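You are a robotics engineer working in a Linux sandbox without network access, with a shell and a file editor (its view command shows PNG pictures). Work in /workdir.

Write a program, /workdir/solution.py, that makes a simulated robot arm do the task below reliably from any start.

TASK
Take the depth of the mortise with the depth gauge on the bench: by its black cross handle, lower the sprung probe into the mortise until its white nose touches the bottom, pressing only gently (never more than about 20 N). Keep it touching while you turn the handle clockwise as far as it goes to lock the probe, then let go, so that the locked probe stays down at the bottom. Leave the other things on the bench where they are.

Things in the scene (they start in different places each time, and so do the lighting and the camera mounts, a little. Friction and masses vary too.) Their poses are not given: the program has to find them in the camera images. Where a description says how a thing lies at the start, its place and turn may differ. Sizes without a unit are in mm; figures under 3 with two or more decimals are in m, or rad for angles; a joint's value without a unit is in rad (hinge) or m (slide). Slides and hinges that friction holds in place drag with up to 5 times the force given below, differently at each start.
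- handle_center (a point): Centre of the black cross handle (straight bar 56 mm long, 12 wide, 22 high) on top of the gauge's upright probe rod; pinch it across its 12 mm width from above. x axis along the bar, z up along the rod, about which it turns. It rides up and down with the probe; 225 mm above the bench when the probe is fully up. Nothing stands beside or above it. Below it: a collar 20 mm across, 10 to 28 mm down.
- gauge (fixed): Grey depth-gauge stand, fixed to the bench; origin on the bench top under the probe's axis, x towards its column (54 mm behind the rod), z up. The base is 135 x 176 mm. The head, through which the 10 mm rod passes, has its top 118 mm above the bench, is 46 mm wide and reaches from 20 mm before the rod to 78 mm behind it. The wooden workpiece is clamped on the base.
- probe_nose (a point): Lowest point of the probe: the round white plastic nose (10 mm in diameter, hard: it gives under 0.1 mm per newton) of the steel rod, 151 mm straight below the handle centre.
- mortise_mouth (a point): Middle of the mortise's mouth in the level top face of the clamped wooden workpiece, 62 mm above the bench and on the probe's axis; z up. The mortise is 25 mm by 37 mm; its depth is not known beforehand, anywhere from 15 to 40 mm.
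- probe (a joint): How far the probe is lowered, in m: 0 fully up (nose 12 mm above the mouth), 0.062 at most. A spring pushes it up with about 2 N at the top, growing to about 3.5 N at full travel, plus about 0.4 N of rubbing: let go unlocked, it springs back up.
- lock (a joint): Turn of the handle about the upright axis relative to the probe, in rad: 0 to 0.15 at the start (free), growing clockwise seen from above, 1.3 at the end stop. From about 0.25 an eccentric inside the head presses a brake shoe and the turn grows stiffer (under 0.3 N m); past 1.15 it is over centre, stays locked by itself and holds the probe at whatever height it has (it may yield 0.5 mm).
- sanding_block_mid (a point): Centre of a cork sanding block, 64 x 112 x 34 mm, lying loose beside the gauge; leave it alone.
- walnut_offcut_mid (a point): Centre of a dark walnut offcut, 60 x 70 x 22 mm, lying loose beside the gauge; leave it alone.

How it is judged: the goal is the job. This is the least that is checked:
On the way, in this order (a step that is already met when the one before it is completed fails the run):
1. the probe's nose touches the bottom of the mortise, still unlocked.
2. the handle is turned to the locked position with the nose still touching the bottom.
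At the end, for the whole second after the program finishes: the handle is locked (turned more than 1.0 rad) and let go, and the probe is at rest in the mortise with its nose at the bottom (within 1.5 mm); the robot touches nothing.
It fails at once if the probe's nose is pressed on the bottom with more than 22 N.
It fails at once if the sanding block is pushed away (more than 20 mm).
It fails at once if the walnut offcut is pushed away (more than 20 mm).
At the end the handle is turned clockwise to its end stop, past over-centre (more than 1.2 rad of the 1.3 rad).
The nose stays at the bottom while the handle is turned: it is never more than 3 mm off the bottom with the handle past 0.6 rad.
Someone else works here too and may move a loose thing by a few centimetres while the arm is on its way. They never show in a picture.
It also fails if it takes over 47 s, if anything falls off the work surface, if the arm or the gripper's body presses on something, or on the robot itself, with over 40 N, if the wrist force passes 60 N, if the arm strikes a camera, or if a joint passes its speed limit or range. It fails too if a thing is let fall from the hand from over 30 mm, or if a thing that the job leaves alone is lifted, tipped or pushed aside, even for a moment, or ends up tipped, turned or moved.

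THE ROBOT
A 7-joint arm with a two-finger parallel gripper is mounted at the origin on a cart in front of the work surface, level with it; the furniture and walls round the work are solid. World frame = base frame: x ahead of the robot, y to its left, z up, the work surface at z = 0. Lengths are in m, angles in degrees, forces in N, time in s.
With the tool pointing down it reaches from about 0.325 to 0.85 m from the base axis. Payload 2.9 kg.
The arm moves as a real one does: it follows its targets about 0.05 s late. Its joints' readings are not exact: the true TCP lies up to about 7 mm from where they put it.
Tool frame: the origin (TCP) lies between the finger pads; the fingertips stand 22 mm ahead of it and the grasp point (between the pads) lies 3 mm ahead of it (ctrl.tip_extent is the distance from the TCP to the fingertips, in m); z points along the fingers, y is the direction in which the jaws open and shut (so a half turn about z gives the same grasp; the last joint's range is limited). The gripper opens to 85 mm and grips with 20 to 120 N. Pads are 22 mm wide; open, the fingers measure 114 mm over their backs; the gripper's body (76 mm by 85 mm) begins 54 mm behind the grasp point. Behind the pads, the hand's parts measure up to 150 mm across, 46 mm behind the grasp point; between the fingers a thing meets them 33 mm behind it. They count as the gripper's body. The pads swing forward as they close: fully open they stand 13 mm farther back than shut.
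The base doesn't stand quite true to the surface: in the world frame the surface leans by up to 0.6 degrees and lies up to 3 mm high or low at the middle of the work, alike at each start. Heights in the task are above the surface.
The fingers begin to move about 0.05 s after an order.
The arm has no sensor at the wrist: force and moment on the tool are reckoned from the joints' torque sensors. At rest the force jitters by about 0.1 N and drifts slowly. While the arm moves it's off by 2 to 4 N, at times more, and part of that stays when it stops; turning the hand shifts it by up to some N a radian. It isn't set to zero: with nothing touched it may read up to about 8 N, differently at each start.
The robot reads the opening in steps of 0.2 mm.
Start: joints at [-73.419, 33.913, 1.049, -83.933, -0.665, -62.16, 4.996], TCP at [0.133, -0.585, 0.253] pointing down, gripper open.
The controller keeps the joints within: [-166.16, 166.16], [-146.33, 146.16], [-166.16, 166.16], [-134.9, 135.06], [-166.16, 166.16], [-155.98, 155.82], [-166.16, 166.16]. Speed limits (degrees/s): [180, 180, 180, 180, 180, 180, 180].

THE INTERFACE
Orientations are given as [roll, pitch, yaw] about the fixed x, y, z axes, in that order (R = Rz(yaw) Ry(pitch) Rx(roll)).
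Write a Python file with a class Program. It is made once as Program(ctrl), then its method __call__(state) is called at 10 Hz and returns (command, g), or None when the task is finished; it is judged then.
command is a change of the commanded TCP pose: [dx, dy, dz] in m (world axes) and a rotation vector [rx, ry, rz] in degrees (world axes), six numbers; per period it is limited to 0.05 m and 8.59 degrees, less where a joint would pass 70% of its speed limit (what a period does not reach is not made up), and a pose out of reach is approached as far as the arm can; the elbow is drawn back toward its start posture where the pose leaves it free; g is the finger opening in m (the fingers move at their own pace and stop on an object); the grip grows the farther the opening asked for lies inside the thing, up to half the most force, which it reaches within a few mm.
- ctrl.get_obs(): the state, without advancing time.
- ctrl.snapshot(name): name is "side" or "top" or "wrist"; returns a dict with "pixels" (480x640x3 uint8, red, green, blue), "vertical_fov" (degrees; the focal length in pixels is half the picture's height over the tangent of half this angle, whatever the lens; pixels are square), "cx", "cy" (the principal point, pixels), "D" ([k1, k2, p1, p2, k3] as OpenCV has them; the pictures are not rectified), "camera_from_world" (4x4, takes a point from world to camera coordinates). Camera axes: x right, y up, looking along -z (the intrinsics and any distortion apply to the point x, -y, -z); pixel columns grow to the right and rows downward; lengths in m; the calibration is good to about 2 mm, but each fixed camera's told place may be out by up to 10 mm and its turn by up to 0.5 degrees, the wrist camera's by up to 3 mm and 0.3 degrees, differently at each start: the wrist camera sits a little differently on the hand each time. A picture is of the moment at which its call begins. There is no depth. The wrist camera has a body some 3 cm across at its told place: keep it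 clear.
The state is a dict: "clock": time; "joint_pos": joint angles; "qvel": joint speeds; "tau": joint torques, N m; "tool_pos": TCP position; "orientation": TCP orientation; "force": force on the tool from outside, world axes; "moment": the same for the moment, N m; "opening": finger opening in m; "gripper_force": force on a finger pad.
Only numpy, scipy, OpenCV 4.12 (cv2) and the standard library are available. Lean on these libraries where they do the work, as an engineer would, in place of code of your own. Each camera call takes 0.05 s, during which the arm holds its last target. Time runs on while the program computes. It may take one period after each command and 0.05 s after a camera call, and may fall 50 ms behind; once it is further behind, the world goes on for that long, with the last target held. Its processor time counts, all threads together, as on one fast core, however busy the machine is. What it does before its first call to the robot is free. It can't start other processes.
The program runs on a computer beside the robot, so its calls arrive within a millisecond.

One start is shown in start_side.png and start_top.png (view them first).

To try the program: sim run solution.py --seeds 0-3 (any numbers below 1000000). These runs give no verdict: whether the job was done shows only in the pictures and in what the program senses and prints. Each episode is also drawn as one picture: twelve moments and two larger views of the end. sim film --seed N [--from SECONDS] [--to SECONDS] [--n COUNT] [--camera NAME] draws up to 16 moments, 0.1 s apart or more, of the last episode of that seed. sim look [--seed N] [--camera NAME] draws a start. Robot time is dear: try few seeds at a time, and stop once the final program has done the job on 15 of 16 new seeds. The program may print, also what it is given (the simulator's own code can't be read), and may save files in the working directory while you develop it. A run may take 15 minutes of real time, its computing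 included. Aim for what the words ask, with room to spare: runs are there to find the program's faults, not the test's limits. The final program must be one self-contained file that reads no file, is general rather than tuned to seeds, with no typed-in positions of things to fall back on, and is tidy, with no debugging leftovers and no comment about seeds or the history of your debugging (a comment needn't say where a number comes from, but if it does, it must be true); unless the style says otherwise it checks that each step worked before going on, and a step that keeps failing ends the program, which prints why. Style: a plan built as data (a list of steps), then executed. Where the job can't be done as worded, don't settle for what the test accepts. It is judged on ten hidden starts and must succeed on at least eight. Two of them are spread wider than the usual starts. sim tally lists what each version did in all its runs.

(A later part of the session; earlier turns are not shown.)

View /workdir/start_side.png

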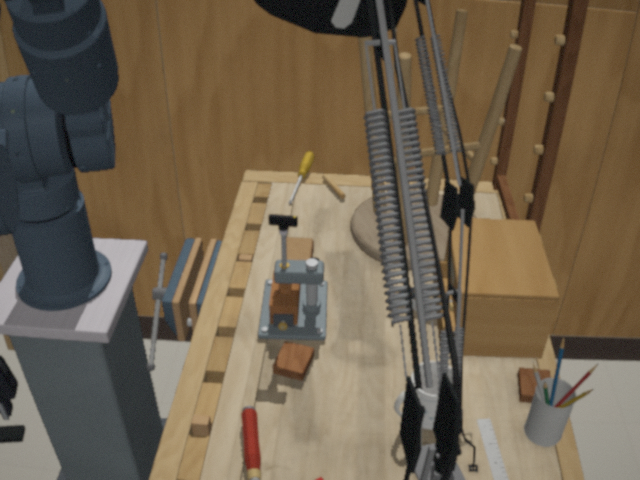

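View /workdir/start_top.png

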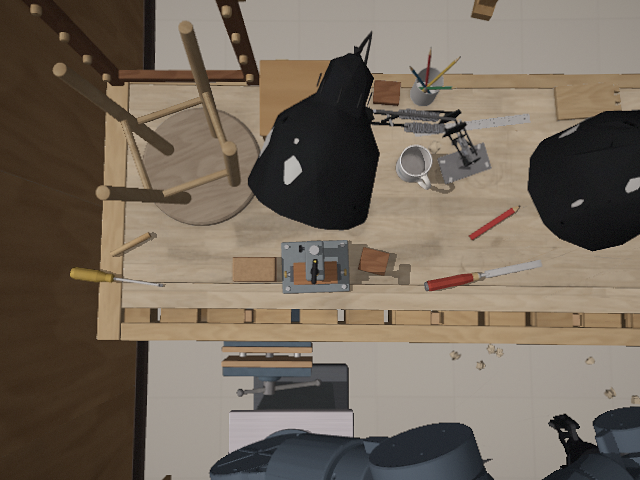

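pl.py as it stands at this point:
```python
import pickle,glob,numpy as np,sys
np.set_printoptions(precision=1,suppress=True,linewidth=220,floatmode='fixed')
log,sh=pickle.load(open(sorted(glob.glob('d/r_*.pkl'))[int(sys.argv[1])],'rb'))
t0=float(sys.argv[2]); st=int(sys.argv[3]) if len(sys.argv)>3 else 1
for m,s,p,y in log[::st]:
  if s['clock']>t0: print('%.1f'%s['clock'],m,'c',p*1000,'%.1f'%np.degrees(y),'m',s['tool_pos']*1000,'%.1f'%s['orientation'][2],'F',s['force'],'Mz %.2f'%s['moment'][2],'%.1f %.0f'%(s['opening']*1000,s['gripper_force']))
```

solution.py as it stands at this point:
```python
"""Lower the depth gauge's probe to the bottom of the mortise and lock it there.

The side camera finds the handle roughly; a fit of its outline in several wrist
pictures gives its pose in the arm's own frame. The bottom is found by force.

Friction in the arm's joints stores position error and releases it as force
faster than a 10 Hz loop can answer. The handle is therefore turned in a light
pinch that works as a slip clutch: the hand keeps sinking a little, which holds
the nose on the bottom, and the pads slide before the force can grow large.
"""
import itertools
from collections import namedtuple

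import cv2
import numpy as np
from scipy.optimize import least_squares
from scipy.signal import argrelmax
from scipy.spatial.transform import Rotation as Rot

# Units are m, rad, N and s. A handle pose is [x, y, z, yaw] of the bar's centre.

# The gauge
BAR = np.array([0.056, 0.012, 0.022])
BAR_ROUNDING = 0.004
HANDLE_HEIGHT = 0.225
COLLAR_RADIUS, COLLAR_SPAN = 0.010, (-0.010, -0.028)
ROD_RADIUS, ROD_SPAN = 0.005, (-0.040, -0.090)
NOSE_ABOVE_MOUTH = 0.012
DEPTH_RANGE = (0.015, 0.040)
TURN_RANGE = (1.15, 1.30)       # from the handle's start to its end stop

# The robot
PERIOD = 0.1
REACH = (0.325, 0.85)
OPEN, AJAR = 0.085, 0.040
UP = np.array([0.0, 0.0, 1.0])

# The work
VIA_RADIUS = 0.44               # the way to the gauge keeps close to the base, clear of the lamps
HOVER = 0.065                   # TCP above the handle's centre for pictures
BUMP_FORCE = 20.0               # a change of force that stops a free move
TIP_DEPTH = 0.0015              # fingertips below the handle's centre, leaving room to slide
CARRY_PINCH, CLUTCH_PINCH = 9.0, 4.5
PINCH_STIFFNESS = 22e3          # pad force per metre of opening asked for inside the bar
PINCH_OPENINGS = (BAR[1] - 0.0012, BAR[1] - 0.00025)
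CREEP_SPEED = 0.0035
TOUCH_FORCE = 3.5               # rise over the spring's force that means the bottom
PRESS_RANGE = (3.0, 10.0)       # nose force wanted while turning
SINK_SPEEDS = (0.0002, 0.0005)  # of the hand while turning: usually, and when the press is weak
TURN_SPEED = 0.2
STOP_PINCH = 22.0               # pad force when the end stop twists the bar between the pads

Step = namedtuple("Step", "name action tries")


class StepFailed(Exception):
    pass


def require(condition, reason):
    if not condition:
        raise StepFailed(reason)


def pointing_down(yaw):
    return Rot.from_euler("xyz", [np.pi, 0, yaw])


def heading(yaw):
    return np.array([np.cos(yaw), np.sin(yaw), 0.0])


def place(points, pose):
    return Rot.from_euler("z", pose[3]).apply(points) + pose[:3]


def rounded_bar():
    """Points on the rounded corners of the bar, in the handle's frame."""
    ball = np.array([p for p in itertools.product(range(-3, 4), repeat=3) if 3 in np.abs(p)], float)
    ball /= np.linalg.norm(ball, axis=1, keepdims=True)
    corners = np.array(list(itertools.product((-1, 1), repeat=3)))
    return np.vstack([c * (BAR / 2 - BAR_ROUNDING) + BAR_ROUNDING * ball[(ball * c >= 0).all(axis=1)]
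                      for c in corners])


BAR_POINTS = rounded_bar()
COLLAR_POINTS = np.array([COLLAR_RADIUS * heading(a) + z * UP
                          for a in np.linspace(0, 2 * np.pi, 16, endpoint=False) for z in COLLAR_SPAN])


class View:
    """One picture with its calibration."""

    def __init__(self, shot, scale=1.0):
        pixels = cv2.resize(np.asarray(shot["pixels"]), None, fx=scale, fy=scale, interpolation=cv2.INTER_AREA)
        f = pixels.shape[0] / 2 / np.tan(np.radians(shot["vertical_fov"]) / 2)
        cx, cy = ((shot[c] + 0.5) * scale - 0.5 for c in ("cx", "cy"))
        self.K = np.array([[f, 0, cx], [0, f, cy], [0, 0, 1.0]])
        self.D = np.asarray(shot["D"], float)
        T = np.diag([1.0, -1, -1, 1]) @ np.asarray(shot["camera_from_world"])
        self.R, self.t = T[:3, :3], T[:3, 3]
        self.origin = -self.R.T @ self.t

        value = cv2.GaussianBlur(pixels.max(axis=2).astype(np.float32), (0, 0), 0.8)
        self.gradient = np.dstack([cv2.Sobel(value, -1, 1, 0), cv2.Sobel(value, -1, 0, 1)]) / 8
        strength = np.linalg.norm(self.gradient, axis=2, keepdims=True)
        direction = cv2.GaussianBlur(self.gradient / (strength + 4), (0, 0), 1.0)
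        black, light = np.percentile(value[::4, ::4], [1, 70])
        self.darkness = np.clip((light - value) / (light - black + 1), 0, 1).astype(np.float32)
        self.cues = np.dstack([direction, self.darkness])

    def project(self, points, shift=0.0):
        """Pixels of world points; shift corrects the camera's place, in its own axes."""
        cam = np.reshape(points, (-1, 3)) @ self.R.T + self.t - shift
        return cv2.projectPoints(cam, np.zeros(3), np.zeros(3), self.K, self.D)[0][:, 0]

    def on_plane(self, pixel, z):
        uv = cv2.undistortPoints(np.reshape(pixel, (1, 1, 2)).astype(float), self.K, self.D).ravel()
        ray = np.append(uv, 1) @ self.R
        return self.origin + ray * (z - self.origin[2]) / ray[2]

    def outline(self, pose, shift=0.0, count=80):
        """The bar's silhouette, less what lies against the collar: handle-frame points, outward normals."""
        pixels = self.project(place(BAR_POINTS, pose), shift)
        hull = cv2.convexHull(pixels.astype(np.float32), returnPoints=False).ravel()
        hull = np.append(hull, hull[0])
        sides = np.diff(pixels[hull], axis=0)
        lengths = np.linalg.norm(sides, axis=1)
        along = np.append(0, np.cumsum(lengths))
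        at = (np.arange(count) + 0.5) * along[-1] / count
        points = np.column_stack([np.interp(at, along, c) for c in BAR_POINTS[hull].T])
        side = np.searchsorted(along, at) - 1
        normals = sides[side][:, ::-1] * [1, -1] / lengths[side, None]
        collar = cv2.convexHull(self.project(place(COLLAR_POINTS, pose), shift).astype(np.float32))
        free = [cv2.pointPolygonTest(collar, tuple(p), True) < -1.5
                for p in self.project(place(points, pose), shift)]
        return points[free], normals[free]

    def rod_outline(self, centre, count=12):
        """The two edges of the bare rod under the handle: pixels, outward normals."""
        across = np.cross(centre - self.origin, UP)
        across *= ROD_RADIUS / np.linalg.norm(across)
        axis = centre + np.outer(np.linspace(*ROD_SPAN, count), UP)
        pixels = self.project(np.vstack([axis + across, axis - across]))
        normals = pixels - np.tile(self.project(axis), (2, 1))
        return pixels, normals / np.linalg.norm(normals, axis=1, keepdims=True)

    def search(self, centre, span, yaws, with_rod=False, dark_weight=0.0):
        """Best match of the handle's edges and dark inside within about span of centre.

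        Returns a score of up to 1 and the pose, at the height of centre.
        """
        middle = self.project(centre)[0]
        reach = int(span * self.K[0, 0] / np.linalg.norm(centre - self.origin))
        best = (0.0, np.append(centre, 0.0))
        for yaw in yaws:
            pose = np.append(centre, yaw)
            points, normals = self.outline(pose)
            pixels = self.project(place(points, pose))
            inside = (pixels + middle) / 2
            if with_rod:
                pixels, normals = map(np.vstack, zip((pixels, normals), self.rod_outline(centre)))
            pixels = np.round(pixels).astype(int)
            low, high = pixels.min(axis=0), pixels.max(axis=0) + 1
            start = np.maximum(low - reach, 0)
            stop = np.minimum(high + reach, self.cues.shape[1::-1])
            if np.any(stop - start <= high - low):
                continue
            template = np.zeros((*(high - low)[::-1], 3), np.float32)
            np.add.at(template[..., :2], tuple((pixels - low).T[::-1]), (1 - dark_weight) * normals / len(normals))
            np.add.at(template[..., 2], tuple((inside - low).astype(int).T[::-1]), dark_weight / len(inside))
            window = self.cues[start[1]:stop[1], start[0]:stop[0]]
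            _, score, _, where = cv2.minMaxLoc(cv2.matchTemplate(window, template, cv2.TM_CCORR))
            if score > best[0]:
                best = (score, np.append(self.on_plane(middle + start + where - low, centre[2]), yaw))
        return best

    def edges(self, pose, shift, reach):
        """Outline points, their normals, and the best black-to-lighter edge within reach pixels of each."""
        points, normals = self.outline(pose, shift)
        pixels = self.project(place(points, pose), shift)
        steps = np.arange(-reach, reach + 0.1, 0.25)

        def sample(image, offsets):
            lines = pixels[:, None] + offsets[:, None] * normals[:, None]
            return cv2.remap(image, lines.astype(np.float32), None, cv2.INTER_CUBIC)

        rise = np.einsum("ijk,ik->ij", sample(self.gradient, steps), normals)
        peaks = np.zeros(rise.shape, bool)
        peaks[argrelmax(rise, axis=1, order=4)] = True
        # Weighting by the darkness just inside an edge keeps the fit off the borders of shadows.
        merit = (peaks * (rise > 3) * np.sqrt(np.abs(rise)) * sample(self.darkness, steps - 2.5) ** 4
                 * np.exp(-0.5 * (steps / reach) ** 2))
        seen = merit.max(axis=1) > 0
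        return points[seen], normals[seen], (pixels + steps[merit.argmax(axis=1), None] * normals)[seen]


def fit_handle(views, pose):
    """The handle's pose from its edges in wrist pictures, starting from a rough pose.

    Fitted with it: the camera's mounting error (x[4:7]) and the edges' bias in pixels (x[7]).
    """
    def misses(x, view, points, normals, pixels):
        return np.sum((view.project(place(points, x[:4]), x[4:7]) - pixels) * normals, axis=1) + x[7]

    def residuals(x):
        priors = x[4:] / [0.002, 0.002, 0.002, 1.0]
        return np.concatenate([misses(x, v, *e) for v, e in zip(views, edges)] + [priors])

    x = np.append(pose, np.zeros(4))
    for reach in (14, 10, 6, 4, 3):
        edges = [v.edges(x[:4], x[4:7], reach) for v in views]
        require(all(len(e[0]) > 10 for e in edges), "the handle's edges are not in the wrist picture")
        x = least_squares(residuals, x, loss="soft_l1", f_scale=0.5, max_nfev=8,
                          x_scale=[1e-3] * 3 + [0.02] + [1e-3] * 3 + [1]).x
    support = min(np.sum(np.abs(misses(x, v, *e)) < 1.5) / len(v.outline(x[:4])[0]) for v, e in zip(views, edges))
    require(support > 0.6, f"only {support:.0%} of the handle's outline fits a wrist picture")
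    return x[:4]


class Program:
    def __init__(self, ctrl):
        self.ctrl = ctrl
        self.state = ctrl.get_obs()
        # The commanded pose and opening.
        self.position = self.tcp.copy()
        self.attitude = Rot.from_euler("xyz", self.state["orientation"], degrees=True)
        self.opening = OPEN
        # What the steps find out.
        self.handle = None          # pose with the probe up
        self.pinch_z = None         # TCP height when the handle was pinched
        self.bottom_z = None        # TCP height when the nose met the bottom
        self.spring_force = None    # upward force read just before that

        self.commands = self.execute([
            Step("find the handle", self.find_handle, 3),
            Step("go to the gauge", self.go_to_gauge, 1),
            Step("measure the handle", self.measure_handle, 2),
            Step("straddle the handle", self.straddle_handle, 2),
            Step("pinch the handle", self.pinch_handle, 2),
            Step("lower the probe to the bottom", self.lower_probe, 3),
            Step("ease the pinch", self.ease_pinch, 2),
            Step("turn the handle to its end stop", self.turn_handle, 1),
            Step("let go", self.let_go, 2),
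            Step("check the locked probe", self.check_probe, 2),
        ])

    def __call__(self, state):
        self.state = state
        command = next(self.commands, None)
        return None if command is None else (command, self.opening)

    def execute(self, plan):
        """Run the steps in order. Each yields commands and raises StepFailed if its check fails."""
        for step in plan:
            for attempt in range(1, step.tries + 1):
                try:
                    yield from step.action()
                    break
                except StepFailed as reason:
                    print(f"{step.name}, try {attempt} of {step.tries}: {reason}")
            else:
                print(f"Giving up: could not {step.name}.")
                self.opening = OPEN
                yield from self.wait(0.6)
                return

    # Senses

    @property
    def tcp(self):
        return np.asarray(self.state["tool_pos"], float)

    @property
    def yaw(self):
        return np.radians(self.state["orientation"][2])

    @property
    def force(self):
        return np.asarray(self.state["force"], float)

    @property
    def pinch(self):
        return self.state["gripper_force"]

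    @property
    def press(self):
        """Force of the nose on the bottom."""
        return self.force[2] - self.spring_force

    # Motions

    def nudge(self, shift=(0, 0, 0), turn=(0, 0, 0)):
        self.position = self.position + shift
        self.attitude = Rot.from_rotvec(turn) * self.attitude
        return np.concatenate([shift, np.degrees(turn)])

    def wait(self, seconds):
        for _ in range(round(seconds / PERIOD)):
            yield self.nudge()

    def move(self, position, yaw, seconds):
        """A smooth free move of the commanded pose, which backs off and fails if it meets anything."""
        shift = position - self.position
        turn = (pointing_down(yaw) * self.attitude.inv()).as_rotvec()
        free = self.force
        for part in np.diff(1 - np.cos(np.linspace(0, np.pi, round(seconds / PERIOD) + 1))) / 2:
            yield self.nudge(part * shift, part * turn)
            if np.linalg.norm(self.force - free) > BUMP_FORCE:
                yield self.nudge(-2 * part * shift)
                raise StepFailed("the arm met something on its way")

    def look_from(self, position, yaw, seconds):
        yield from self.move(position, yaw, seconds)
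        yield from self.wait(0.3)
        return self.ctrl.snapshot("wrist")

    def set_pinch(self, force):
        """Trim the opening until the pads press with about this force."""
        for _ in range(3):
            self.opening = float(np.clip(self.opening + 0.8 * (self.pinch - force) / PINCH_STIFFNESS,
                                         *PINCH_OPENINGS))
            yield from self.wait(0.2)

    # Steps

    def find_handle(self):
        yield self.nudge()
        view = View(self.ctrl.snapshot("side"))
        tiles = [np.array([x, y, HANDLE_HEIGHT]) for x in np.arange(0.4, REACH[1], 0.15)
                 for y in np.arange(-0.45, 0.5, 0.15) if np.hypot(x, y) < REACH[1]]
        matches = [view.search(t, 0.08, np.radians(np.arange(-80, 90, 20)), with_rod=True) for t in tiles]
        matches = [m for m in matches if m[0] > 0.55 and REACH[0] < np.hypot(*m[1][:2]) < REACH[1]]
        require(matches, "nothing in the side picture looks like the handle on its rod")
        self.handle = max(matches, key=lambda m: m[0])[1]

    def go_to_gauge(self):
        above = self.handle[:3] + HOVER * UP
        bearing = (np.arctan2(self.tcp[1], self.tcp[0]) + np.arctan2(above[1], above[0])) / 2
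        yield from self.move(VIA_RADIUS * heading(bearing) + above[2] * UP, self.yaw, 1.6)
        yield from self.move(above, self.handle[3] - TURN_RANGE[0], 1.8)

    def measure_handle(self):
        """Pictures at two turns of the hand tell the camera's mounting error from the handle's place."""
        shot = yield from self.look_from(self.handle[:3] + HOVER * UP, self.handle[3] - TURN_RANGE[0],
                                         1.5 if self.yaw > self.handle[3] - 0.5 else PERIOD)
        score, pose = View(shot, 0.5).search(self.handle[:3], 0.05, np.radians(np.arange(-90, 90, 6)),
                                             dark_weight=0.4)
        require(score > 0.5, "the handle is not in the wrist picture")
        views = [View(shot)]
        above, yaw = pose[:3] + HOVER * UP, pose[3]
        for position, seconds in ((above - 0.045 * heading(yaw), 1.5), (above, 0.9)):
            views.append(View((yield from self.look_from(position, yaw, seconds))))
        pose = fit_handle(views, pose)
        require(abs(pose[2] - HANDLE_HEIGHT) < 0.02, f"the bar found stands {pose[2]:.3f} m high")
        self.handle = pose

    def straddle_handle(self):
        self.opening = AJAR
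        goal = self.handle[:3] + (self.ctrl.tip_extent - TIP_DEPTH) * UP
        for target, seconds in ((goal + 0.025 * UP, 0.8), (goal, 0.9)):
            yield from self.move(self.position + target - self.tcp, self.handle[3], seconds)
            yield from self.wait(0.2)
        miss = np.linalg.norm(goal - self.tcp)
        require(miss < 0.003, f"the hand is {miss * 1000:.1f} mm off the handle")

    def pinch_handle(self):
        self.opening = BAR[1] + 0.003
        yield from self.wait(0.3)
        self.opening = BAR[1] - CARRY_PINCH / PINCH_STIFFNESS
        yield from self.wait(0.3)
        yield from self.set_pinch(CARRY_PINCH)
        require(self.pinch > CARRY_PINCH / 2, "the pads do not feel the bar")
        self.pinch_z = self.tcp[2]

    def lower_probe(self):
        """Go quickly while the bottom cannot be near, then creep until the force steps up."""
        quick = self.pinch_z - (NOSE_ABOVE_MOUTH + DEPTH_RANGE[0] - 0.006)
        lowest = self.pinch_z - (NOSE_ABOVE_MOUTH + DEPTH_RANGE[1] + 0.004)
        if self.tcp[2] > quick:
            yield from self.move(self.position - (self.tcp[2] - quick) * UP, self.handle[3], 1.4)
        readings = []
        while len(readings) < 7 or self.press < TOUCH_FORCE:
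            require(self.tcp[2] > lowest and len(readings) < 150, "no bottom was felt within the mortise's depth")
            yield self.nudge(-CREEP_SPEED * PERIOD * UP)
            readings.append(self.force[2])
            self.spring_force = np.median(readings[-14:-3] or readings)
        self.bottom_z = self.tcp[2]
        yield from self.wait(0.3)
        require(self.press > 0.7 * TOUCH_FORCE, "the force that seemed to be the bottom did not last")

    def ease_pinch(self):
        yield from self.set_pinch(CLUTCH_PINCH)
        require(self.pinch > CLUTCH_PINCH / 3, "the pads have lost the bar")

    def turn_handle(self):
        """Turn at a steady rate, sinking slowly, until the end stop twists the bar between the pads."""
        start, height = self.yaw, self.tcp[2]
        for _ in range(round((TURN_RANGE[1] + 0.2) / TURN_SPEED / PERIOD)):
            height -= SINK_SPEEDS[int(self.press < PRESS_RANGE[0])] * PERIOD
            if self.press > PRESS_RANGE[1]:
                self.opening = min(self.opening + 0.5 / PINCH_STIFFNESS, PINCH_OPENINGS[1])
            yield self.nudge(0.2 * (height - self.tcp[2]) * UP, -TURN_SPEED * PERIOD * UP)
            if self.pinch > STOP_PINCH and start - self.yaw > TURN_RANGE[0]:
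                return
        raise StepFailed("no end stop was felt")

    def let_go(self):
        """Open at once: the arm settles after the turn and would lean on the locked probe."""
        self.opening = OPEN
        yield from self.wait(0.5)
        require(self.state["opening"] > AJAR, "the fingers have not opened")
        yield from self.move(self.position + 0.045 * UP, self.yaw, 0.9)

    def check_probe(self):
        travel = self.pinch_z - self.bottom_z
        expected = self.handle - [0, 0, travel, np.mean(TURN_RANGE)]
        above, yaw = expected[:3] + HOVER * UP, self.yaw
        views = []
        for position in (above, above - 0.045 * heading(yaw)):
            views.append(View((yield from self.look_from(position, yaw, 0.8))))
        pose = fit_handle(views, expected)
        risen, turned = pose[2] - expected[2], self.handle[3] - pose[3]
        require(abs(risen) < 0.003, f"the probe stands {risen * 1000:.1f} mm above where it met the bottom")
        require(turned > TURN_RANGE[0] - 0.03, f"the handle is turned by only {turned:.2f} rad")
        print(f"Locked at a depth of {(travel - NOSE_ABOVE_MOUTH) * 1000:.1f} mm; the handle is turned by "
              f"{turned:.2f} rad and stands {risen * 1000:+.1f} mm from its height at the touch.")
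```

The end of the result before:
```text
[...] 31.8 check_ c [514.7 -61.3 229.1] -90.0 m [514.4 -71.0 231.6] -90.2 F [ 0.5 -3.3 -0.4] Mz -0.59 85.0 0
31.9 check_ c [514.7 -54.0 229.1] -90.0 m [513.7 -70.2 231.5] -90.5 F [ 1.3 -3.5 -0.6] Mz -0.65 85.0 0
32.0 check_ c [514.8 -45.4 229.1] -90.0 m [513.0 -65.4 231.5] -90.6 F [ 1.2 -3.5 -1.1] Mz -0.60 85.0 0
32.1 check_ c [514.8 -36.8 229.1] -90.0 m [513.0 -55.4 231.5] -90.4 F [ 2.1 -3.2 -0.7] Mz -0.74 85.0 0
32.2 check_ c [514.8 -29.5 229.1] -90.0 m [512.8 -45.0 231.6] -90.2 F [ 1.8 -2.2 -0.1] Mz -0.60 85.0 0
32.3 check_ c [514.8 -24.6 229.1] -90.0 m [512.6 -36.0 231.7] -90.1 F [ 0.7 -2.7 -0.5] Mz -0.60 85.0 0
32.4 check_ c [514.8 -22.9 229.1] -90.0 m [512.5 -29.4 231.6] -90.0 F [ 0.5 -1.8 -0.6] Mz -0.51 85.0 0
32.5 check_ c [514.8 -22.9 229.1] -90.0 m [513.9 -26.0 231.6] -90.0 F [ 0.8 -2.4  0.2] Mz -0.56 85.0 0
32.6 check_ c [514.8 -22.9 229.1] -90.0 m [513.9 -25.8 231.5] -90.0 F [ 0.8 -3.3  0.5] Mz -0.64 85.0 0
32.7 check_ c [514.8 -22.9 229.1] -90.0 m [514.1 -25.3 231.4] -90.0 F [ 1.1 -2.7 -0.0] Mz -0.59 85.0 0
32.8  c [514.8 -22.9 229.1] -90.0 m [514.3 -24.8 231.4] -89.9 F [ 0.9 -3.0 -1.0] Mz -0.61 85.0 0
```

```bash
cd /workdir; python3 - <<'E'
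s=open('solution.py').read()
def rep(a,b):
    global s
    assert s.count(a)==1,a
    s=s.replace(a,b)
rep('''PRESS_RANGE = (3.0, 10.0)       # nose force wanted while turning
SINK_SPEEDS = (0.0002, 0.0005)  # of the hand while turning: usually, and when the press is weak
''','''PRESS_FORCE = 6.0               # nose force wanted while turning
MAX_SLIDE = 0.0035              # of the pads down the bar
PRESS_GAIN, SIDE_GAIN = 3e-5, 2e-5   # give per period, in m per N
SIDE_SLACK = 1.5                # side force too small to tell from the reading's error
''')
rep('''        self.handle = None  ''','''        self.offsets = []           # commanded less measured position, whenever the hand is still
        self.free_forces = []       # (yaw, force read with nothing touched)
        self.handle = None  ''')
rep('''        for _ in range(round(seconds / PERIOD)):
            yield self.nudge()

''','''        for _ in range(round(seconds / PERIOD)):
            yield self.nudge()

    def settle(self, seconds):
        """Rest with nothing touched, noting the position offset and the force reading's zero."""
        yield from self.wait(0.1)
        for _ in range(round(seconds / PERIOD) - 1):
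            yield self.nudge()
            self.offsets.append(self.position - self.tcp)
            self.free_forces.append((self.yaw, self.force))

    def side_give(self):
        """The level shift that yields to the side force from the rod."""
        yaws, forces = map(np.array, zip(*self.free_forces))
        slope, zero = np.polyfit(yaws, forces, 1)
        side = (self.force - zero - slope * self.yaw) * [1, 1, 0]
        size = np.linalg.norm(side)
        return SIDE_GAIN * side * np.clip(size - SIDE_SLACK, 0, 15) / max(size, SIDE_SLACK)

    def press_give(self):
        """The upright shift that holds the nose force; it never lifts the nose or slides the pads far."""
        rise = np.clip(PRESS_GAIN * (self.press - PRESS_FORCE), -0.0001, 0.0004)
        above = self.tcp[2] - self.bottom_z
        if above > 0:
            rise = min(rise, -0.2 * above)
        elif above < -MAX_SLIDE:
            rise = max(rise, 0.0)
        return rise * UP

''')
rep('''        yield from self.wait(0.3)
        return self.ctrl''','''        yield from self.settle(0.4)
        return self.ctrl''')
rep('''            yield from self.wait(0.2)

    # Steps''','''            for _ in range(2):
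                yield self.nudge(self.side_give())

    # Steps''')
rep('''        for target, seconds in ((goal + 0.025 * UP, 0.8), (goal, 0.9)):
            yield from self.move(self.position + target - self.tcp, self.handle[3], seconds)
            yield from self.wait(0.2)
''','''        yield from self.move(goal + np.median(self.offsets, axis=0), self.handle[3], 1.4)
        yield from self.settle(0.5)
''')
rep('''        if self.tcp[2] > quick:
            yield from self.move(self.position - (self.tcp[2] - quick) * UP, self.handle[3], 1.4)
''','''        start, speed = self.force[2], 0.0
        while self.tcp[2] > quick:
            require(self.force[2] - start < BUMP_FORCE, "the probe does not slide")
            speed = min(speed + 0.004, 0.02, CREEP_SPEED + 2 * (self.tcp[2] - quick))
            yield self.nudge(self.side_give() - speed * PERIOD * UP)
''')
rep("self.nudge(-CREEP_SPEED * PERIOD * UP)","self.nudge(self.side_give() - CREEP_SPEED * PERIOD * UP)")
a=s.index('        """Turn at a steady rate'); b=s.index("            if self.pinch > STOP_PINCH")
s=s[:a]+'''        """Turn at a steady rate until the end stop twists the bar between the pads."""
        start = self.yaw
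        for _ in range(round((TURN_RANGE[1] + 0.2) / TURN_SPEED / PERIOD)):
            yield self.nudge(self.side_give() + self.press_give(), -TURN_SPEED * PERIOD * UP)
'''+s[b:]
open('solution.py','w').write(s)
E
sed -i 's/%.1f %.0f/%.1f %.1f/' pl.py
cat solution.py wrap.py > dev.py; sim run dev.py --seeds 5; python3 pl.py -1 9 | awk '($2!="lower_" || NR%3==0) && $2!="check_"'
```

```text
seed 5: ran (33.75 s, 0.65 s of it while the program computed)
  peaks (forces smoothed over 0.04 s; joint_speed as a share of its limit): {'wrist_N': 21.76, 'joint_speed': 0.38}
  printed:
    Locked at a depth of 39.7 mm; the handle is turned by 1.25 rad and stands +0.8 mm from its height at the touch.
    handle [ 0.5148 -0.0679  0.2158 -0.2725] lower max 7.4 turn press min/med/max 4.4 7.7 15.5 pinch med 10.8 max 22.4 sink -0.0 hand turn 1.264
seed 5 drawn, picture: /workdir/pics/film_17_5.png
1 run
9.1 stradd c [515.1 -64.2 239.8] -15.9 m [514.7 -68.5 248.9] -16.2 F [-1.7 -4.0  0.4] Mz 0.58 40.0 0.0
9.2 stradd c [515.2 -63.7 236.4] -15.7 m [514.8 -67.7 243.9] -16.0 F [-0.9 -3.8  1.3] Mz 0.42 40.0 0.0
9.2 stradd c [515.3 -63.4 234.3] -15.6 m [514.9 -67.2 240.0] -15.8 F [-1.1 -4.6  0.9] Mz 0.51 40.0 0.0
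9.3 stradd c [515.3 -63.3 233.6] -15.6 m [514.9 -66.8 237.3] -15.7 F [-1.1 -5.1  1.0] Mz 0.55 40.0 0.0
9.4 stradd c [515.3 -63.3 233.6] -15.6 m [515.0 -66.6 236.0] -15.7 F [-1.5 -5.0  0.1] Mz 0.60 40.0 0.0
9.6 stradd c [515.3 -63.3 233.6] -15.6 m [514.7 -66.6 235.7] -15.7 F [-1.7 -5.2  0.2] Mz 0.65 40.0 0.0
9.7 stradd c [515.3 -63.3 233.6] -15.6 m [514.3 -66.6 235.8] -15.7 F [-1.2 -4.9  0.6] Mz 0.54 40.0 0.0
9.8 stradd c [515.3 -63.3 233.6] -15.6 m [513.9 -66.6 235.5] -15.7 F [-1.1 -4.9  0.3] Mz 0.51 40.0 0.0
9.8 stradd c [515.3 -63.3 233.6] -15.6 m [513.4 -66.6 235.2] -15.7 F [-1.1 -4.5  0.4] Mz 0.51 40.0 0.0
9.9 pinch_ c [515.3 -63.3 233.6] -15.6 m [513.0 -66.6 234.8] -15.7 F [-0.8 -4.8 -0.3] Mz 0.47 40.0 0.0
10.1 pinch_ c [515.3 -63.3 233.6] -15.6 m [512.6 -66.6 234.5] -15.7 F [-0.6 -4.9 -0.6] Mz 0.43 34.1 0.0
10.2 pinch_ c [515.3 -63.3 233.6] -15.6 m [512.9 -66.6 234.6] -15.7 F [-0.6 -5.1 -1.4] Mz 0.42 19.2 0.0
10.2 pinch_ c [515.3 -63.3 233.6] -15.6 m [514.4 -66.6 235.5] -15.7 F [-1.2 -4.8 -0.9] Mz 0.57 14.9 0.0
10.3 pinch_ c [515.3 -63.3 233.6] -15.6 m [514.5 -67.4 235.7] -15.7 F [-2.4 -9.0 -0.0] Mz 0.61 11.8 5.4
10.4 pinch_ c [515.3 -63.3 233.6] -15.6 m [514.6 -67.4 235.7] -15.7 F [-3.2 -7.8 -1.7] Mz 0.60 11.8 9.0
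10.6 pinch_ c [515.3 -63.3 233.6] -15.6 m [514.6 -67.4 235.7] -15.7 F [-4.0 -8.0 -2.2] Mz 0.55 11.8 9.0
10.7 pinch_ c [515.2 -63.4 233.6] -15.6 m [514.7 -67.4 235.7] -15.7 F [-4.7 -8.6 -2.2] Mz 0.57 11.8 9.0
10.8 pinch_ c [515.2 -63.4 233.6] -15.6 m [514.7 -67.4 235.7] -15.7 F [-4.7 -8.6 -1.9] Mz 0.55 11.8 9.0
10.8 pinch_ c [515.1 -63.5 233.6] -15.6 m [514.7 -67.4 235.7] -15.7 F [-4.7 -8.3 -1.6] Mz 0.56 11.8 9.0
10.9 pinch_ c [515.1 -63.5 233.6] -15.6 m [514.7 -67.4 235.7] -15.7 F [-4.6 -8.2 -1.6] Mz 0.55 11.8 9.1
11.1 pinch_ c [515.0 -63.6 233.6] -15.6 m [514.7 -67.5 235.7] -15.7 F [-4.5 -8.1 -1.5] Mz 0.55 11.8 9.1
11.3 lower_ c [514.9 -63.7 231.2] -15.6 m [514.6 -67.5 235.6] -15.7 F [-3.9 -7.8  1.7] Mz 0.46 11.8 9.6
11.7 lower_ c [514.8 -63.9 225.6] -15.6 m [514.7 -67.4 231.9] -15.7 F [-6.6 -8.5  2.9] Mz 0.61 11.8 9.6
11.9 lower_ c [514.2 -64.1 219.6] -15.6 m [515.1 -67.5 226.9] -15.7 F [-14.2  -7.4   2.1] Mz 0.71 11.8 9.7
12.2 lower_ c [513.7 -64.3 214.1] -15.6 m [514.9 -67.5 220.9] -15.7 F [-11.4  -7.8   2.9] Mz 0.59 11.8 9.7
12.6 lower_ c [513.2 -64.4 211.2] -15.6 m [514.8 -67.5 216.6] -15.7 F [-11.4  -7.5   2.4] Mz 0.76 11.8 9.7
12.8 lower_ c [512.7 -64.6 209.9] -15.6 m [514.7 -67.5 214.7] -15.7 F [-10.7  -7.1   3.5] Mz 0.79 11.8 9.7
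13.2 lower_ c [512.2 -64.7 208.8] -15.6 m [514.7 -67.5 213.8] -15.7 F [-9.7 -7.2  2.7] Mz 0.75 11.8 9.7
13.4 lower_ c [511.9 -64.8 207.8] -15.6 m [514.6 -67.6 212.8] -15.7 F [-8.4 -7.4  2.1] Mz 0.69 11.8 9.7
13.8 lower_ c [511.6 -65.0 206.7] -15.6 m [514.5 -67.6 211.8] -15.7 F [-7.6 -7.1  2.1] Mz 0.64 11.8 9.7
14.1 lower_ c [511.3 -65.1 205.7] -15.6 m [514.5 -67.6 210.8] -15.6 F [-6.8 -6.8  3.0] Mz 0.59 11.8 9.7
14.3 lower_ c [511.1 -65.1 204.6] -15.6 m [514.5 -67.6 209.7] -15.6 F [-6.6 -6.0  2.3] Mz 0.58 11.8 9.7
14.7 lower_ c [510.9 -65.2 203.6] -15.6 m [514.4 -67.6 208.6] -15.6 F [-6.1 -5.1  2.5] Mz 0.60 11.8 9.7
14.9 lower_ c [510.9 -65.2 202.5] -15.6 m [513.9 -67.7 206.5] -15.6 F [ 2.3 -3.5  4.4] Mz 0.78 11.8 9.6
15.2 lower_ c [511.1 -65.1 201.5] -15.6 m [513.9 -67.7 205.3] -15.6 F [ 2.9 -2.8  4.0] Mz 0.86 11.8 9.6
15.6 lower_ c [511.3 -65.1 200.4] -15.6 m [513.9 -67.7 204.3] -15.6 F [ 3.0 -3.0  3.2] Mz 0.74 11.8 9.7
15.8 lower_ c [511.4 -65.0 199.4] -15.6 m [513.9 -67.7 203.2] -15.6 F [ 2.5 -2.6  3.0] Mz 0.67 11.8 9.7
16.1 lower_ c [511.6 -64.9 198.3] -15.6 m [513.8 -67.7 202.0] -15.6 F [ 3.8 -3.3  3.2] Mz 0.79 11.8 9.6
16.4 lower_ c [511.9 -64.9 197.3] -15.6 m [513.9 -67.7 200.9] -15.6 F [ 4.3 -3.6  2.8] Mz 0.57 11.8 9.6
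16.8 lower_ c [512.1 -64.8 196.2] -15.6 m [513.9 -67.7 199.8] -15.6 F [ 3.3 -3.3  3.6] Mz 0.58 11.8 9.7
17.1 lower_ c [512.3 -64.8 195.2] -15.6 m [513.8 -67.7 198.6] -15.6 F [ 4.3 -3.5  3.6] Mz 0.76 11.8 9.6
17.4 lower_ c [512.6 -64.7 194.1] -15.6 m [513.9 -67.7 197.5] -15.6 F [ 3.7 -2.5  3.4] Mz 0.64 11.8 9.6
17.6 lower_ c [512.7 -64.6 193.1] -15.6 m [513.9 -67.7 196.4] -15.6 F [ 2.6 -2.8  2.6] Mz 0.68 11.8 9.7
17.9 lower_ c [513.0 -64.6 192.0] -15.6 m [513.8 -67.7 195.2] -15.6 F [ 4.9 -2.8  2.3] Mz 0.59 11.8 9.6
18.2 lower_ c [513.2 -64.5 191.0] -15.6 m [513.9 -67.7 194.1] -15.6 F [ 3.8 -3.7  2.4] Mz 0.68 11.8 9.6
18.6 lower_ c [513.4 -64.5 189.9] -15.6 m [513.9 -67.7 193.1] -15.6 F [ 2.8 -3.1  3.1] Mz 0.67 11.8 9.7
18.9 lower_ c [513.6 -64.4 188.9] -15.6 m [513.9 -67.7 191.8] -15.6 F [ 4.4 -3.4  3.2] Mz 0.66 11.8 9.7
19.1 lower_ c [513.8 -64.4 187.8] -15.6 m [513.9 -67.6 190.8] -15.7 F [ 3.0 -3.4  3.7] Mz 0.77 11.8 9.7
19.4 lower_ c [514.0 -64.3 186.8] -15.6 m [513.9 -67.6 189.8] -15.7 F [ 2.8 -3.7  4.1] Mz 0.61 11.8 9.7
19.8 lower_ c [514.2 -64.3 185.7] -15.6 m [513.9 -67.6 188.5] -15.6 F [ 5.1 -4.0  4.9] Mz 0.39 11.8 9.7
20.1 lower_ c [514.5 -64.3 184.7] -15.6 m [513.9 -67.6 187.5] -15.6 F [ 3.5 -4.3  4.2] Mz 0.57 11.8 9.7
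20.4 lower_ c [514.6 -64.3 183.6] -15.6 m [514.0 -67.6 186.4] -15.7 F [ 1.8 -4.2  4.0] Mz 0.67 11.8 9.7
20.6 lower_ c [514.6 -64.3 182.6] -15.6 m [514.1 -67.6 185.4] -15.7 F [ 0.5 -4.6  3.9] Mz 0.59 11.8 9.7
20.9 lower_ c [514.7 -64.2 181.5] -15.6 m [514.0 -67.7 184.3] -15.7 F [ 0.8 -2.9  4.3] Mz 0.71 11.8 9.7
21.2 lower_ c [514.7 -64.2 181.2] -15.6 m [514.1 -67.7 183.9] -15.7 F [-1.1 -1.9 11.6] Mz 0.65 11.8 10.6
21.4 ease_p c [514.7 -64.2 181.2] -15.6 m [514.1 -67.7 183.9] -15.7 F [-1.0 -1.9 11.4] Mz 0.63 11.8 10.6
21.6 ease_p c [514.7 -64.2 181.2] -15.6 m [514.1 -67.7 183.9] -15.7 F [-0.9 -2.0 11.4] Mz 0.63 11.8 10.2
21.6 ease_p c [514.7 -64.2 181.2] -15.6 m [514.1 -67.7 183.9] -15.7 F [-1.0 -1.9 11.3] Mz 0.62 11.8 10.2
21.8 ease_p c [514.7 -64.1 181.2] -15.6 m [514.1 -67.7 183.9] -15.7 F [-1.0 -1.9 11.4] Mz 0.64 11.8 10.2
21.9 ease_p c [514.7 -64.1 181.2] -15.6 m [514.1 -67.7 183.9] -15.7 F [-1.0 -1.8 11.4] Mz 0.63 11.8 10.2
21.9 ease_p c [514.7 -64.1 181.2] -15.6 m [514.1 -67.7 183.9] -15.7 F [-1.0 -1.9 11.3] Mz 0.62 11.8 10.2
22.1 turn_h c [514.7 -64.1 181.2] -16.8 m [514.1 -67.7 183.9] -15.7 F [-0.9 -1.8 11.4] Mz 0.63 11.8 10.2
22.1 turn_h c [514.7 -64.1 181.2] -17.9 m [514.0 -67.6 184.0] -16.0 F [ 0.3 -3.2  8.6] Mz 0.62 11.8 9.9
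22.2 turn_h c [514.8 -64.0 181.3] -19.1 m [513.9 -67.7 183.9] -17.2 F [ 3.4 -1.3 14.2] Mz 0.49 11.8 10.7
22.4 turn_h c [514.9 -64.0 181.5] -20.2 m [513.8 -67.7 183.8] -18.3 F [ 6.1 -2.0 19.1] Mz 0.49 11.8 11.2
22.4 turn_h c [515.1 -63.9 181.8] -21.3 m [513.6 -67.7 183.7] -19.4 F [ 8.5 -2.5 19.7] Mz 0.55 11.8 11.3
22.6 turn_h c [515.2 -63.9 182.0] -22.5 m [513.6 -67.7 183.7] -20.6 F [ 7.2 -2.8 16.7] Mz 0.71 11.8 11.0
22.6 turn_h c [515.3 -63.9 182.2] -23.6 m [513.7 -67.7 183.7] -21.7 F [ 6.2 -1.8 17.1] Mz 0.51 11.8 11.0
22.8 turn_h c [515.4 -63.8 182.4] -24.8 m [513.7 -67.7 183.8] -22.9 F [ 5.1 -1.6 16.8] Mz 0.47 11.8 11.0
22.9 turn_h c [515.5 -63.8 182.6] -25.9 m [513.8 -67.7 183.8] -24.0 F [ 4.2 -1.5 16.3] Mz 0.39 11.8 11.0
22.9 turn_h c [515.6 -63.8 182.8] -27.1 m [513.8 -67.7 183.8] -25.2 F [ 2.8 -2.3 16.3] Mz 0.49 11.8 10.9
23.1 turn_h c [515.6 -63.7 182.9] -28.2 m [513.8 -67.7 183.8] -26.3 F [ 2.1 -2.2 15.2] Mz 0.42 11.8 10.9
23.1 turn_h c [515.6 -63.7 183.1] -29.4 m [513.9 -67.7 183.8] -27.5 F [ 1.3 -2.3 14.6] Mz 0.41 11.8 10.9
23.2 turn_h c [515.6 -63.7 183.3] -30.5 m [513.9 -67.7 183.8] -28.6 F [ 1.0 -1.8 15.9] Mz 0.31 11.8 10.9
23.4 turn_h c [515.6 -63.7 183.4] -31.7 m [513.9 -67.7 183.8] -29.8 F [-0.4 -1.2 15.6] Mz 0.41 11.8 10.8
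23.4 turn_h c [515.6 -63.6 183.6] -32.8 m [513.9 -67.7 183.8] -30.9 F [-1.1 -1.1 15.1] Mz 0.42 11.8 10.8
23.6 turn_h c [515.6 -63.6 183.7] -33.9 m [513.9 -67.7 183.9] -32.1 F [-1.8 -1.3 13.5] Mz 0.39 11.8 10.8
23.6 turn_h c [515.6 -63.6 183.7] -35.1 m [513.8 -67.7 183.9] -33.2 F [-0.0 -2.5 11.4] Mz 0.33 11.8 10.4
23.8 turn_h c [515.6 -63.6 183.7] -36.2 m [513.8 -67.7 183.9] -34.4 F [-0.5 -3.0 11.5] Mz 0.37 11.8 10.4
23.9 turn_h c [515.6 -63.6 183.8] -37.4 m [513.8 -67.7 183.9] -35.5 F [ 0.1 -3.4 11.0] Mz 0.27 11.8 10.5
23.9 turn_h c [515.6 -63.6 183.8] -38.5 m [513.7 -67.7 183.9] -36.7 F [-0.4 -2.2 10.6] Mz 0.32 11.8 10.5
24.1 turn_h c [515.6 -63.6 183.8] -39.7 m [513.7 -67.7 183.9] -37.8 F [-0.4 -2.1 11.4] Mz 0.31 11.8 10.6
24.1 turn_h c [515.6 -63.6 183.8] -40.8 m [513.7 -67.7 184.0] -38.9 F [-1.0 -2.5 11.3] Mz 0.39 11.8 10.6
24.2 turn_h c [515.6 -63.6 183.9] -42.0 m [513.6 -67.7 184.0] -40.1 F [-0.1 -2.0 11.0] Mz 0.21 11.8 10.6
24.4 turn_h c [515.6 -63.6 183.9] -43.1 m [513.6 -67.7 184.0] -41.2 F [-0.8 -2.0 10.9] Mz 0.33 11.8 10.5
24.4 turn_h c [515.6 -63.5 183.9] -44.3 m [513.6 -67.6 184.0] -42.4 F [-0.8 -0.6 10.4] Mz 0.35 11.8 10.6
24.6 turn_h c [515.6 -63.5 183.9] -45.4 m [513.6 -67.6 184.0] -43.5 F [-0.5 -1.0 10.4] Mz 0.25 11.8 10.7
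24.6 turn_h c [515.6 -63.5 183.9] -46.6 m [513.5 -67.6 184.0] -44.7 F [-0.3 -2.1 10.2] Mz 0.13 11.8 10.6
24.8 turn_h c [515.6 -63.5 183.9] -47.7 m [513.5 -67.6 184.0] -45.8 F [-0.2 -2.7 10.6] Mz 0.06 11.8 10.6
24.9 turn_h c [515.6 -63.5 183.9] -48.8 m [513.5 -67.6 184.0] -47.0 F [ 0.6 -2.4 10.2] Mz -0.08 11.8 10.6
24.9 turn_h c [515.6 -63.5 183.9] -50.0 m [513.4 -67.6 184.0] -48.1 F [ 0.1 -1.9 10.0] Mz 0.00 11.8 10.6
25.1 turn_h c [515.6 -63.5 183.9] -51.1 m [513.4 -67.6 184.0] -49.2 F [ 0.3 -1.7 10.8] Mz -0.09 11.8 10.6
25.1 turn_h c [515.6 -63.5 184.0] -52.3 m [513.4 -67.6 184.0] -50.4 F [ 0.2 -2.2 11.6] Mz -0.13 11.8 10.8
25.2 turn_h c [515.6 -63.5 184.0] -53.4 m [513.4 -67.6 184.0] -51.5 F [-0.2 -1.9 10.9] Mz -0.04 11.8 10.8
25.4 turn_h c [515.6 -63.5 184.0] -54.6 m [513.4 -67.6 184.0] -52.7 F [-0.6 -0.6 10.5] Mz 0.10 11.8 10.8
25.4 turn_h c [515.6 -63.4 184.0] -55.7 m [513.3 -67.6 184.0] -53.8 F [-0.4 -0.7 11.3] Mz 0.02 11.8 10.8
25.6 turn_h c [515.6 -63.4 184.0] -56.9 m [513.3 -67.6 184.0] -55.0 F [-0.9 -1.0 11.5] Mz 0.04 11.8 10.7
25.6 turn_h c [515.6 -63.4 184.0] -58.0 m [513.3 -67.6 184.0] -56.1 F [-0.5 -0.9 12.0] Mz -0.01 11.8 10.7
25.8 turn_h c [515.6 -63.4 184.0] -59.2 m [513.3 -67.6 184.0] -57.3 F [-0.6 -1.0 11.4] Mz -0.01 11.8 10.7
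25.9 turn_h c [515.6 -63.4 184.0] -60.3 m [513.3 -67.5 184.0] -58.4 F [-0.9 -0.4 11.9] Mz 0.11 11.8 10.9
25.9 turn_h c [515.6 -63.3 184.0] -61.4 m [513.2 -67.6 184.0] -59.6 F [ 0.3 -0.8 11.9] Mz -0.21 11.8 10.8
26.1 turn_h c [515.6 -63.3 184.0] -62.6 m [513.2 -67.6 184.0] -60.7 F [ 0.1 -0.4 11.7] Mz -0.18 11.8 10.8
26.1 turn_h c [515.6 -63.3 184.0] -63.7 m [513.2 -67.6 184.0] -61.9 F [ 0.0 -0.7 12.6] Mz -0.22 11.8 10.9
26.2 turn_h c [515.6 -63.3 183.9] -64.9 m [513.2 -67.4 184.0] -63.0 F [ 0.0 -0.4 11.8] Mz -0.18 11.8 11.1
26.4 turn_h c [515.6 -63.2 183.9] -66.0 m [513.2 -67.4 184.0] -64.1 F [ 0.2 -0.1 12.3] Mz -0.19 11.8 11.2
26.4 turn_h c [515.6 -63.2 183.9] -67.2 m [513.2 -67.4 184.0] -65.3 F [ 0.4 -0.2 11.6] Mz -0.23 11.8 11.2
26.6 turn_h c [515.6 -63.2 183.9] -68.3 m [513.2 -67.5 184.0] -66.5 F [ 0.5 -1.3 13.4] Mz -0.24 11.8 10.9
26.6 turn_h c [515.6 -63.2 183.9] -69.5 m [513.2 -67.5 184.0] -67.6 F [-0.1 -0.4 11.6] Mz -0.15 11.8 10.8
26.8 turn_h c [515.6 -63.1 183.9] -70.6 m [513.2 -67.4 184.0] -68.7 F [-0.4  0.2 12.7] Mz -0.07 11.8 11.1
26.9 turn_h c [515.5 -63.1 183.9] -71.8 m [513.1 -67.6 184.0] -69.9 F [-0.6  0.3 12.7] Mz -0.08 11.8 10.8
26.9 turn_h c [515.5 -63.1 183.9] -72.9 m [513.1 -67.5 184.0] -71.0 F [-0.2 -0.0 12.7] Mz -0.17 11.8 10.9
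27.1 turn_h c [515.5 -63.1 183.9] -74.1 m [513.1 -67.5 184.0] -72.2 F [ 0.9 -1.0 11.7] Mz -0.44 11.8 10.8
27.1 turn_h c [515.5 -63.0 183.9] -75.2 m [513.1 -67.4 184.0] -73.3 F [ 1.2 -1.5 11.1] Mz -0.48 11.8 10.7
27.2 turn_h c [515.5 -63.0 183.9] -76.3 m [513.1 -67.5 184.0] -74.5 F [-0.6 -1.9 12.4] Mz -0.31 11.8 10.7
27.4 turn_h c [515.5 -63.0 183.9] -77.5 m [513.1 -67.5 184.0] -75.6 F [-0.3 -1.9 12.9] Mz -0.34 11.8 10.8
27.4 turn_h c [515.5 -63.0 183.9] -78.6 m [513.1 -67.4 184.0] -76.8 F [ 0.2 -0.6 12.4] Mz -0.30 11.8 10.9
27.6 turn_h c [515.5 -63.0 183.9] -79.8 m [513.1 -67.6 184.0] -78.0 F [ 0.3 -0.6 11.8] Mz -0.35 11.8 10.6
27.6 turn_h c [515.5 -63.0 183.9] -80.9 m [513.1 -67.5 184.0] -79.1 F [ 0.2 -0.7 13.2] Mz -0.35 11.8 10.8
27.8 turn_h c [515.5 -63.0 183.9] -82.1 m [513.1 -67.5 184.0] -80.2 F [ 0.3 -0.7 11.6] Mz -0.39 11.8 10.7
27.9 turn_h c [515.5 -63.0 183.9] -83.2 m [513.2 -67.4 184.0] -81.4 F [ 0.4 -1.1 12.1] Mz -0.44 11.8 10.9
27.9 turn_h c [515.5 -63.0 183.9] -84.4 m [513.1 -67.5 184.0] -82.5 F [ 0.8 -0.6 12.8] Mz -0.44 11.8 10.7
28.1 turn_h c [515.5 -63.0 183.9] -85.5 m [513.2 -67.4 184.0] -83.7 F [ 0.1 -0.5 13.2] Mz -0.33 11.8 10.9
28.1 turn_h c [515.5 -62.9 183.8] -86.7 m [513.2 -67.5 184.0] -84.8 F [ 0.4 -0.9 11.8] Mz -0.39 11.8 10.8
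28.2 turn_h c [515.5 -62.9 183.8] -87.8 m [513.2 -67.5 184.0] -86.0 F [ 1.8 -1.3 12.3] Mz -0.58 11.8 10.8
28.4 turn_h c [515.5 -62.9 183.8] -89.0 m [513.2 -67.5 184.0] -87.1 F [ 1.5 -0.8 11.9] Mz -0.50 11.8 10.8
28.4 turn_h c [515.5 -62.9 183.8] -90.1 m [513.2 -67.5 184.0] -88.1 F [ 0.7 -1.3 13.2] Mz -0.20 11.8 15.3
28.6 let_go c [515.5 -62.9 183.8] -90.1 m [513.2 -67.5 184.0] -89.1 F [ 0.8 -0.8 13.9] Mz 0.09 11.8 22.4
28.6 let_go c [515.5 -62.9 183.8] -90.1 m [512.3 -67.4 183.3] -90.1 F [ 0.0 -2.1 -0.1] Mz -0.51 17.8 0.0
28.8 let_go c [515.5 -62.9 183.8] -90.1 m [512.5 -67.3 183.6] -90.3 F [ 1.7 -2.1  0.6] Mz -0.49 32.6 0.0
28.9 let_go c [515.5 -62.9 183.8] -90.1 m [511.2 -64.8 182.4] -90.3 F [ 1.2 -3.2 -0.9] Mz -0.78 47.5 0.0
28.9 let_go c [515.5 -62.9 183.8] -90.1 m [512.5 -64.1 182.3] -90.1 F [ 0.6 -2.7 -1.0] Mz -0.55 62.3 0.0
29.1 let_go c [515.5 -62.9 185.2] -90.1 m [513.4 -65.1 182.1] -90.1 F [ 0.7 -2.4 -0.8] Mz -0.49 76.2 0.0
29.1 let_go c [515.5 -62.9 189.1] -90.1 m [513.5 -65.8 182.8] -90.1 F [ 0.8 -2.4 -1.2] Mz -0.48 85.0 0.0
29.2 let_go c [515.5 -62.9 195.1] -90.1 m [513.5 -66.1 186.6] -90.2 F [ 1.3 -1.7 -1.0] Mz -0.49 85.0 0.0
29.4 let_go c [515.5 -62.9 202.4] -90.1 m [514.5 -66.4 193.2] -90.2 F [-0.4 -2.6 -1.4] Mz -0.39 85.0 0.0
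29.4 let_go c [515.5 -62.9 210.2] -90.1 m [515.1 -66.4 201.1] -90.2 F [ 1.5 -2.0 -1.5] Mz -0.51 85.0 0.0
29.6 let_go c [515.5 -62.9 217.6] -90.1 m [515.3 -66.4 209.4] -90.2 F [ 0.6 -2.9 -0.5] Mz -0.54 85.0 0.0
29.6 let_go c [515.5 -62.9 223.6] -90.1 m [515.4 -66.4 217.3] -90.2 F [ 1.0 -2.6 -0.8] Mz -0.56 85.0 0.0
29.8 let_go c [515.5 -62.9 227.5] -90.1 m [515.5 -66.3 224.1] -90.2 F [-0.4 -3.0 -0.8] Mz -0.46 85.0 0.0
29.9 let_go c [515.5 -62.9 228.8] -90.1 m [515.5 -66.3 229.1] -90.1 F [-0.2 -3.1  0.3] Mz -0.48 85.0 0.0
32.4  c [514.9 -22.9 229.0] -90.1 m [514.7 -24.4 231.4] -90.0 F [ 1.1 -3.1 -0.5] Mz -0.65 85.0 0.0
```

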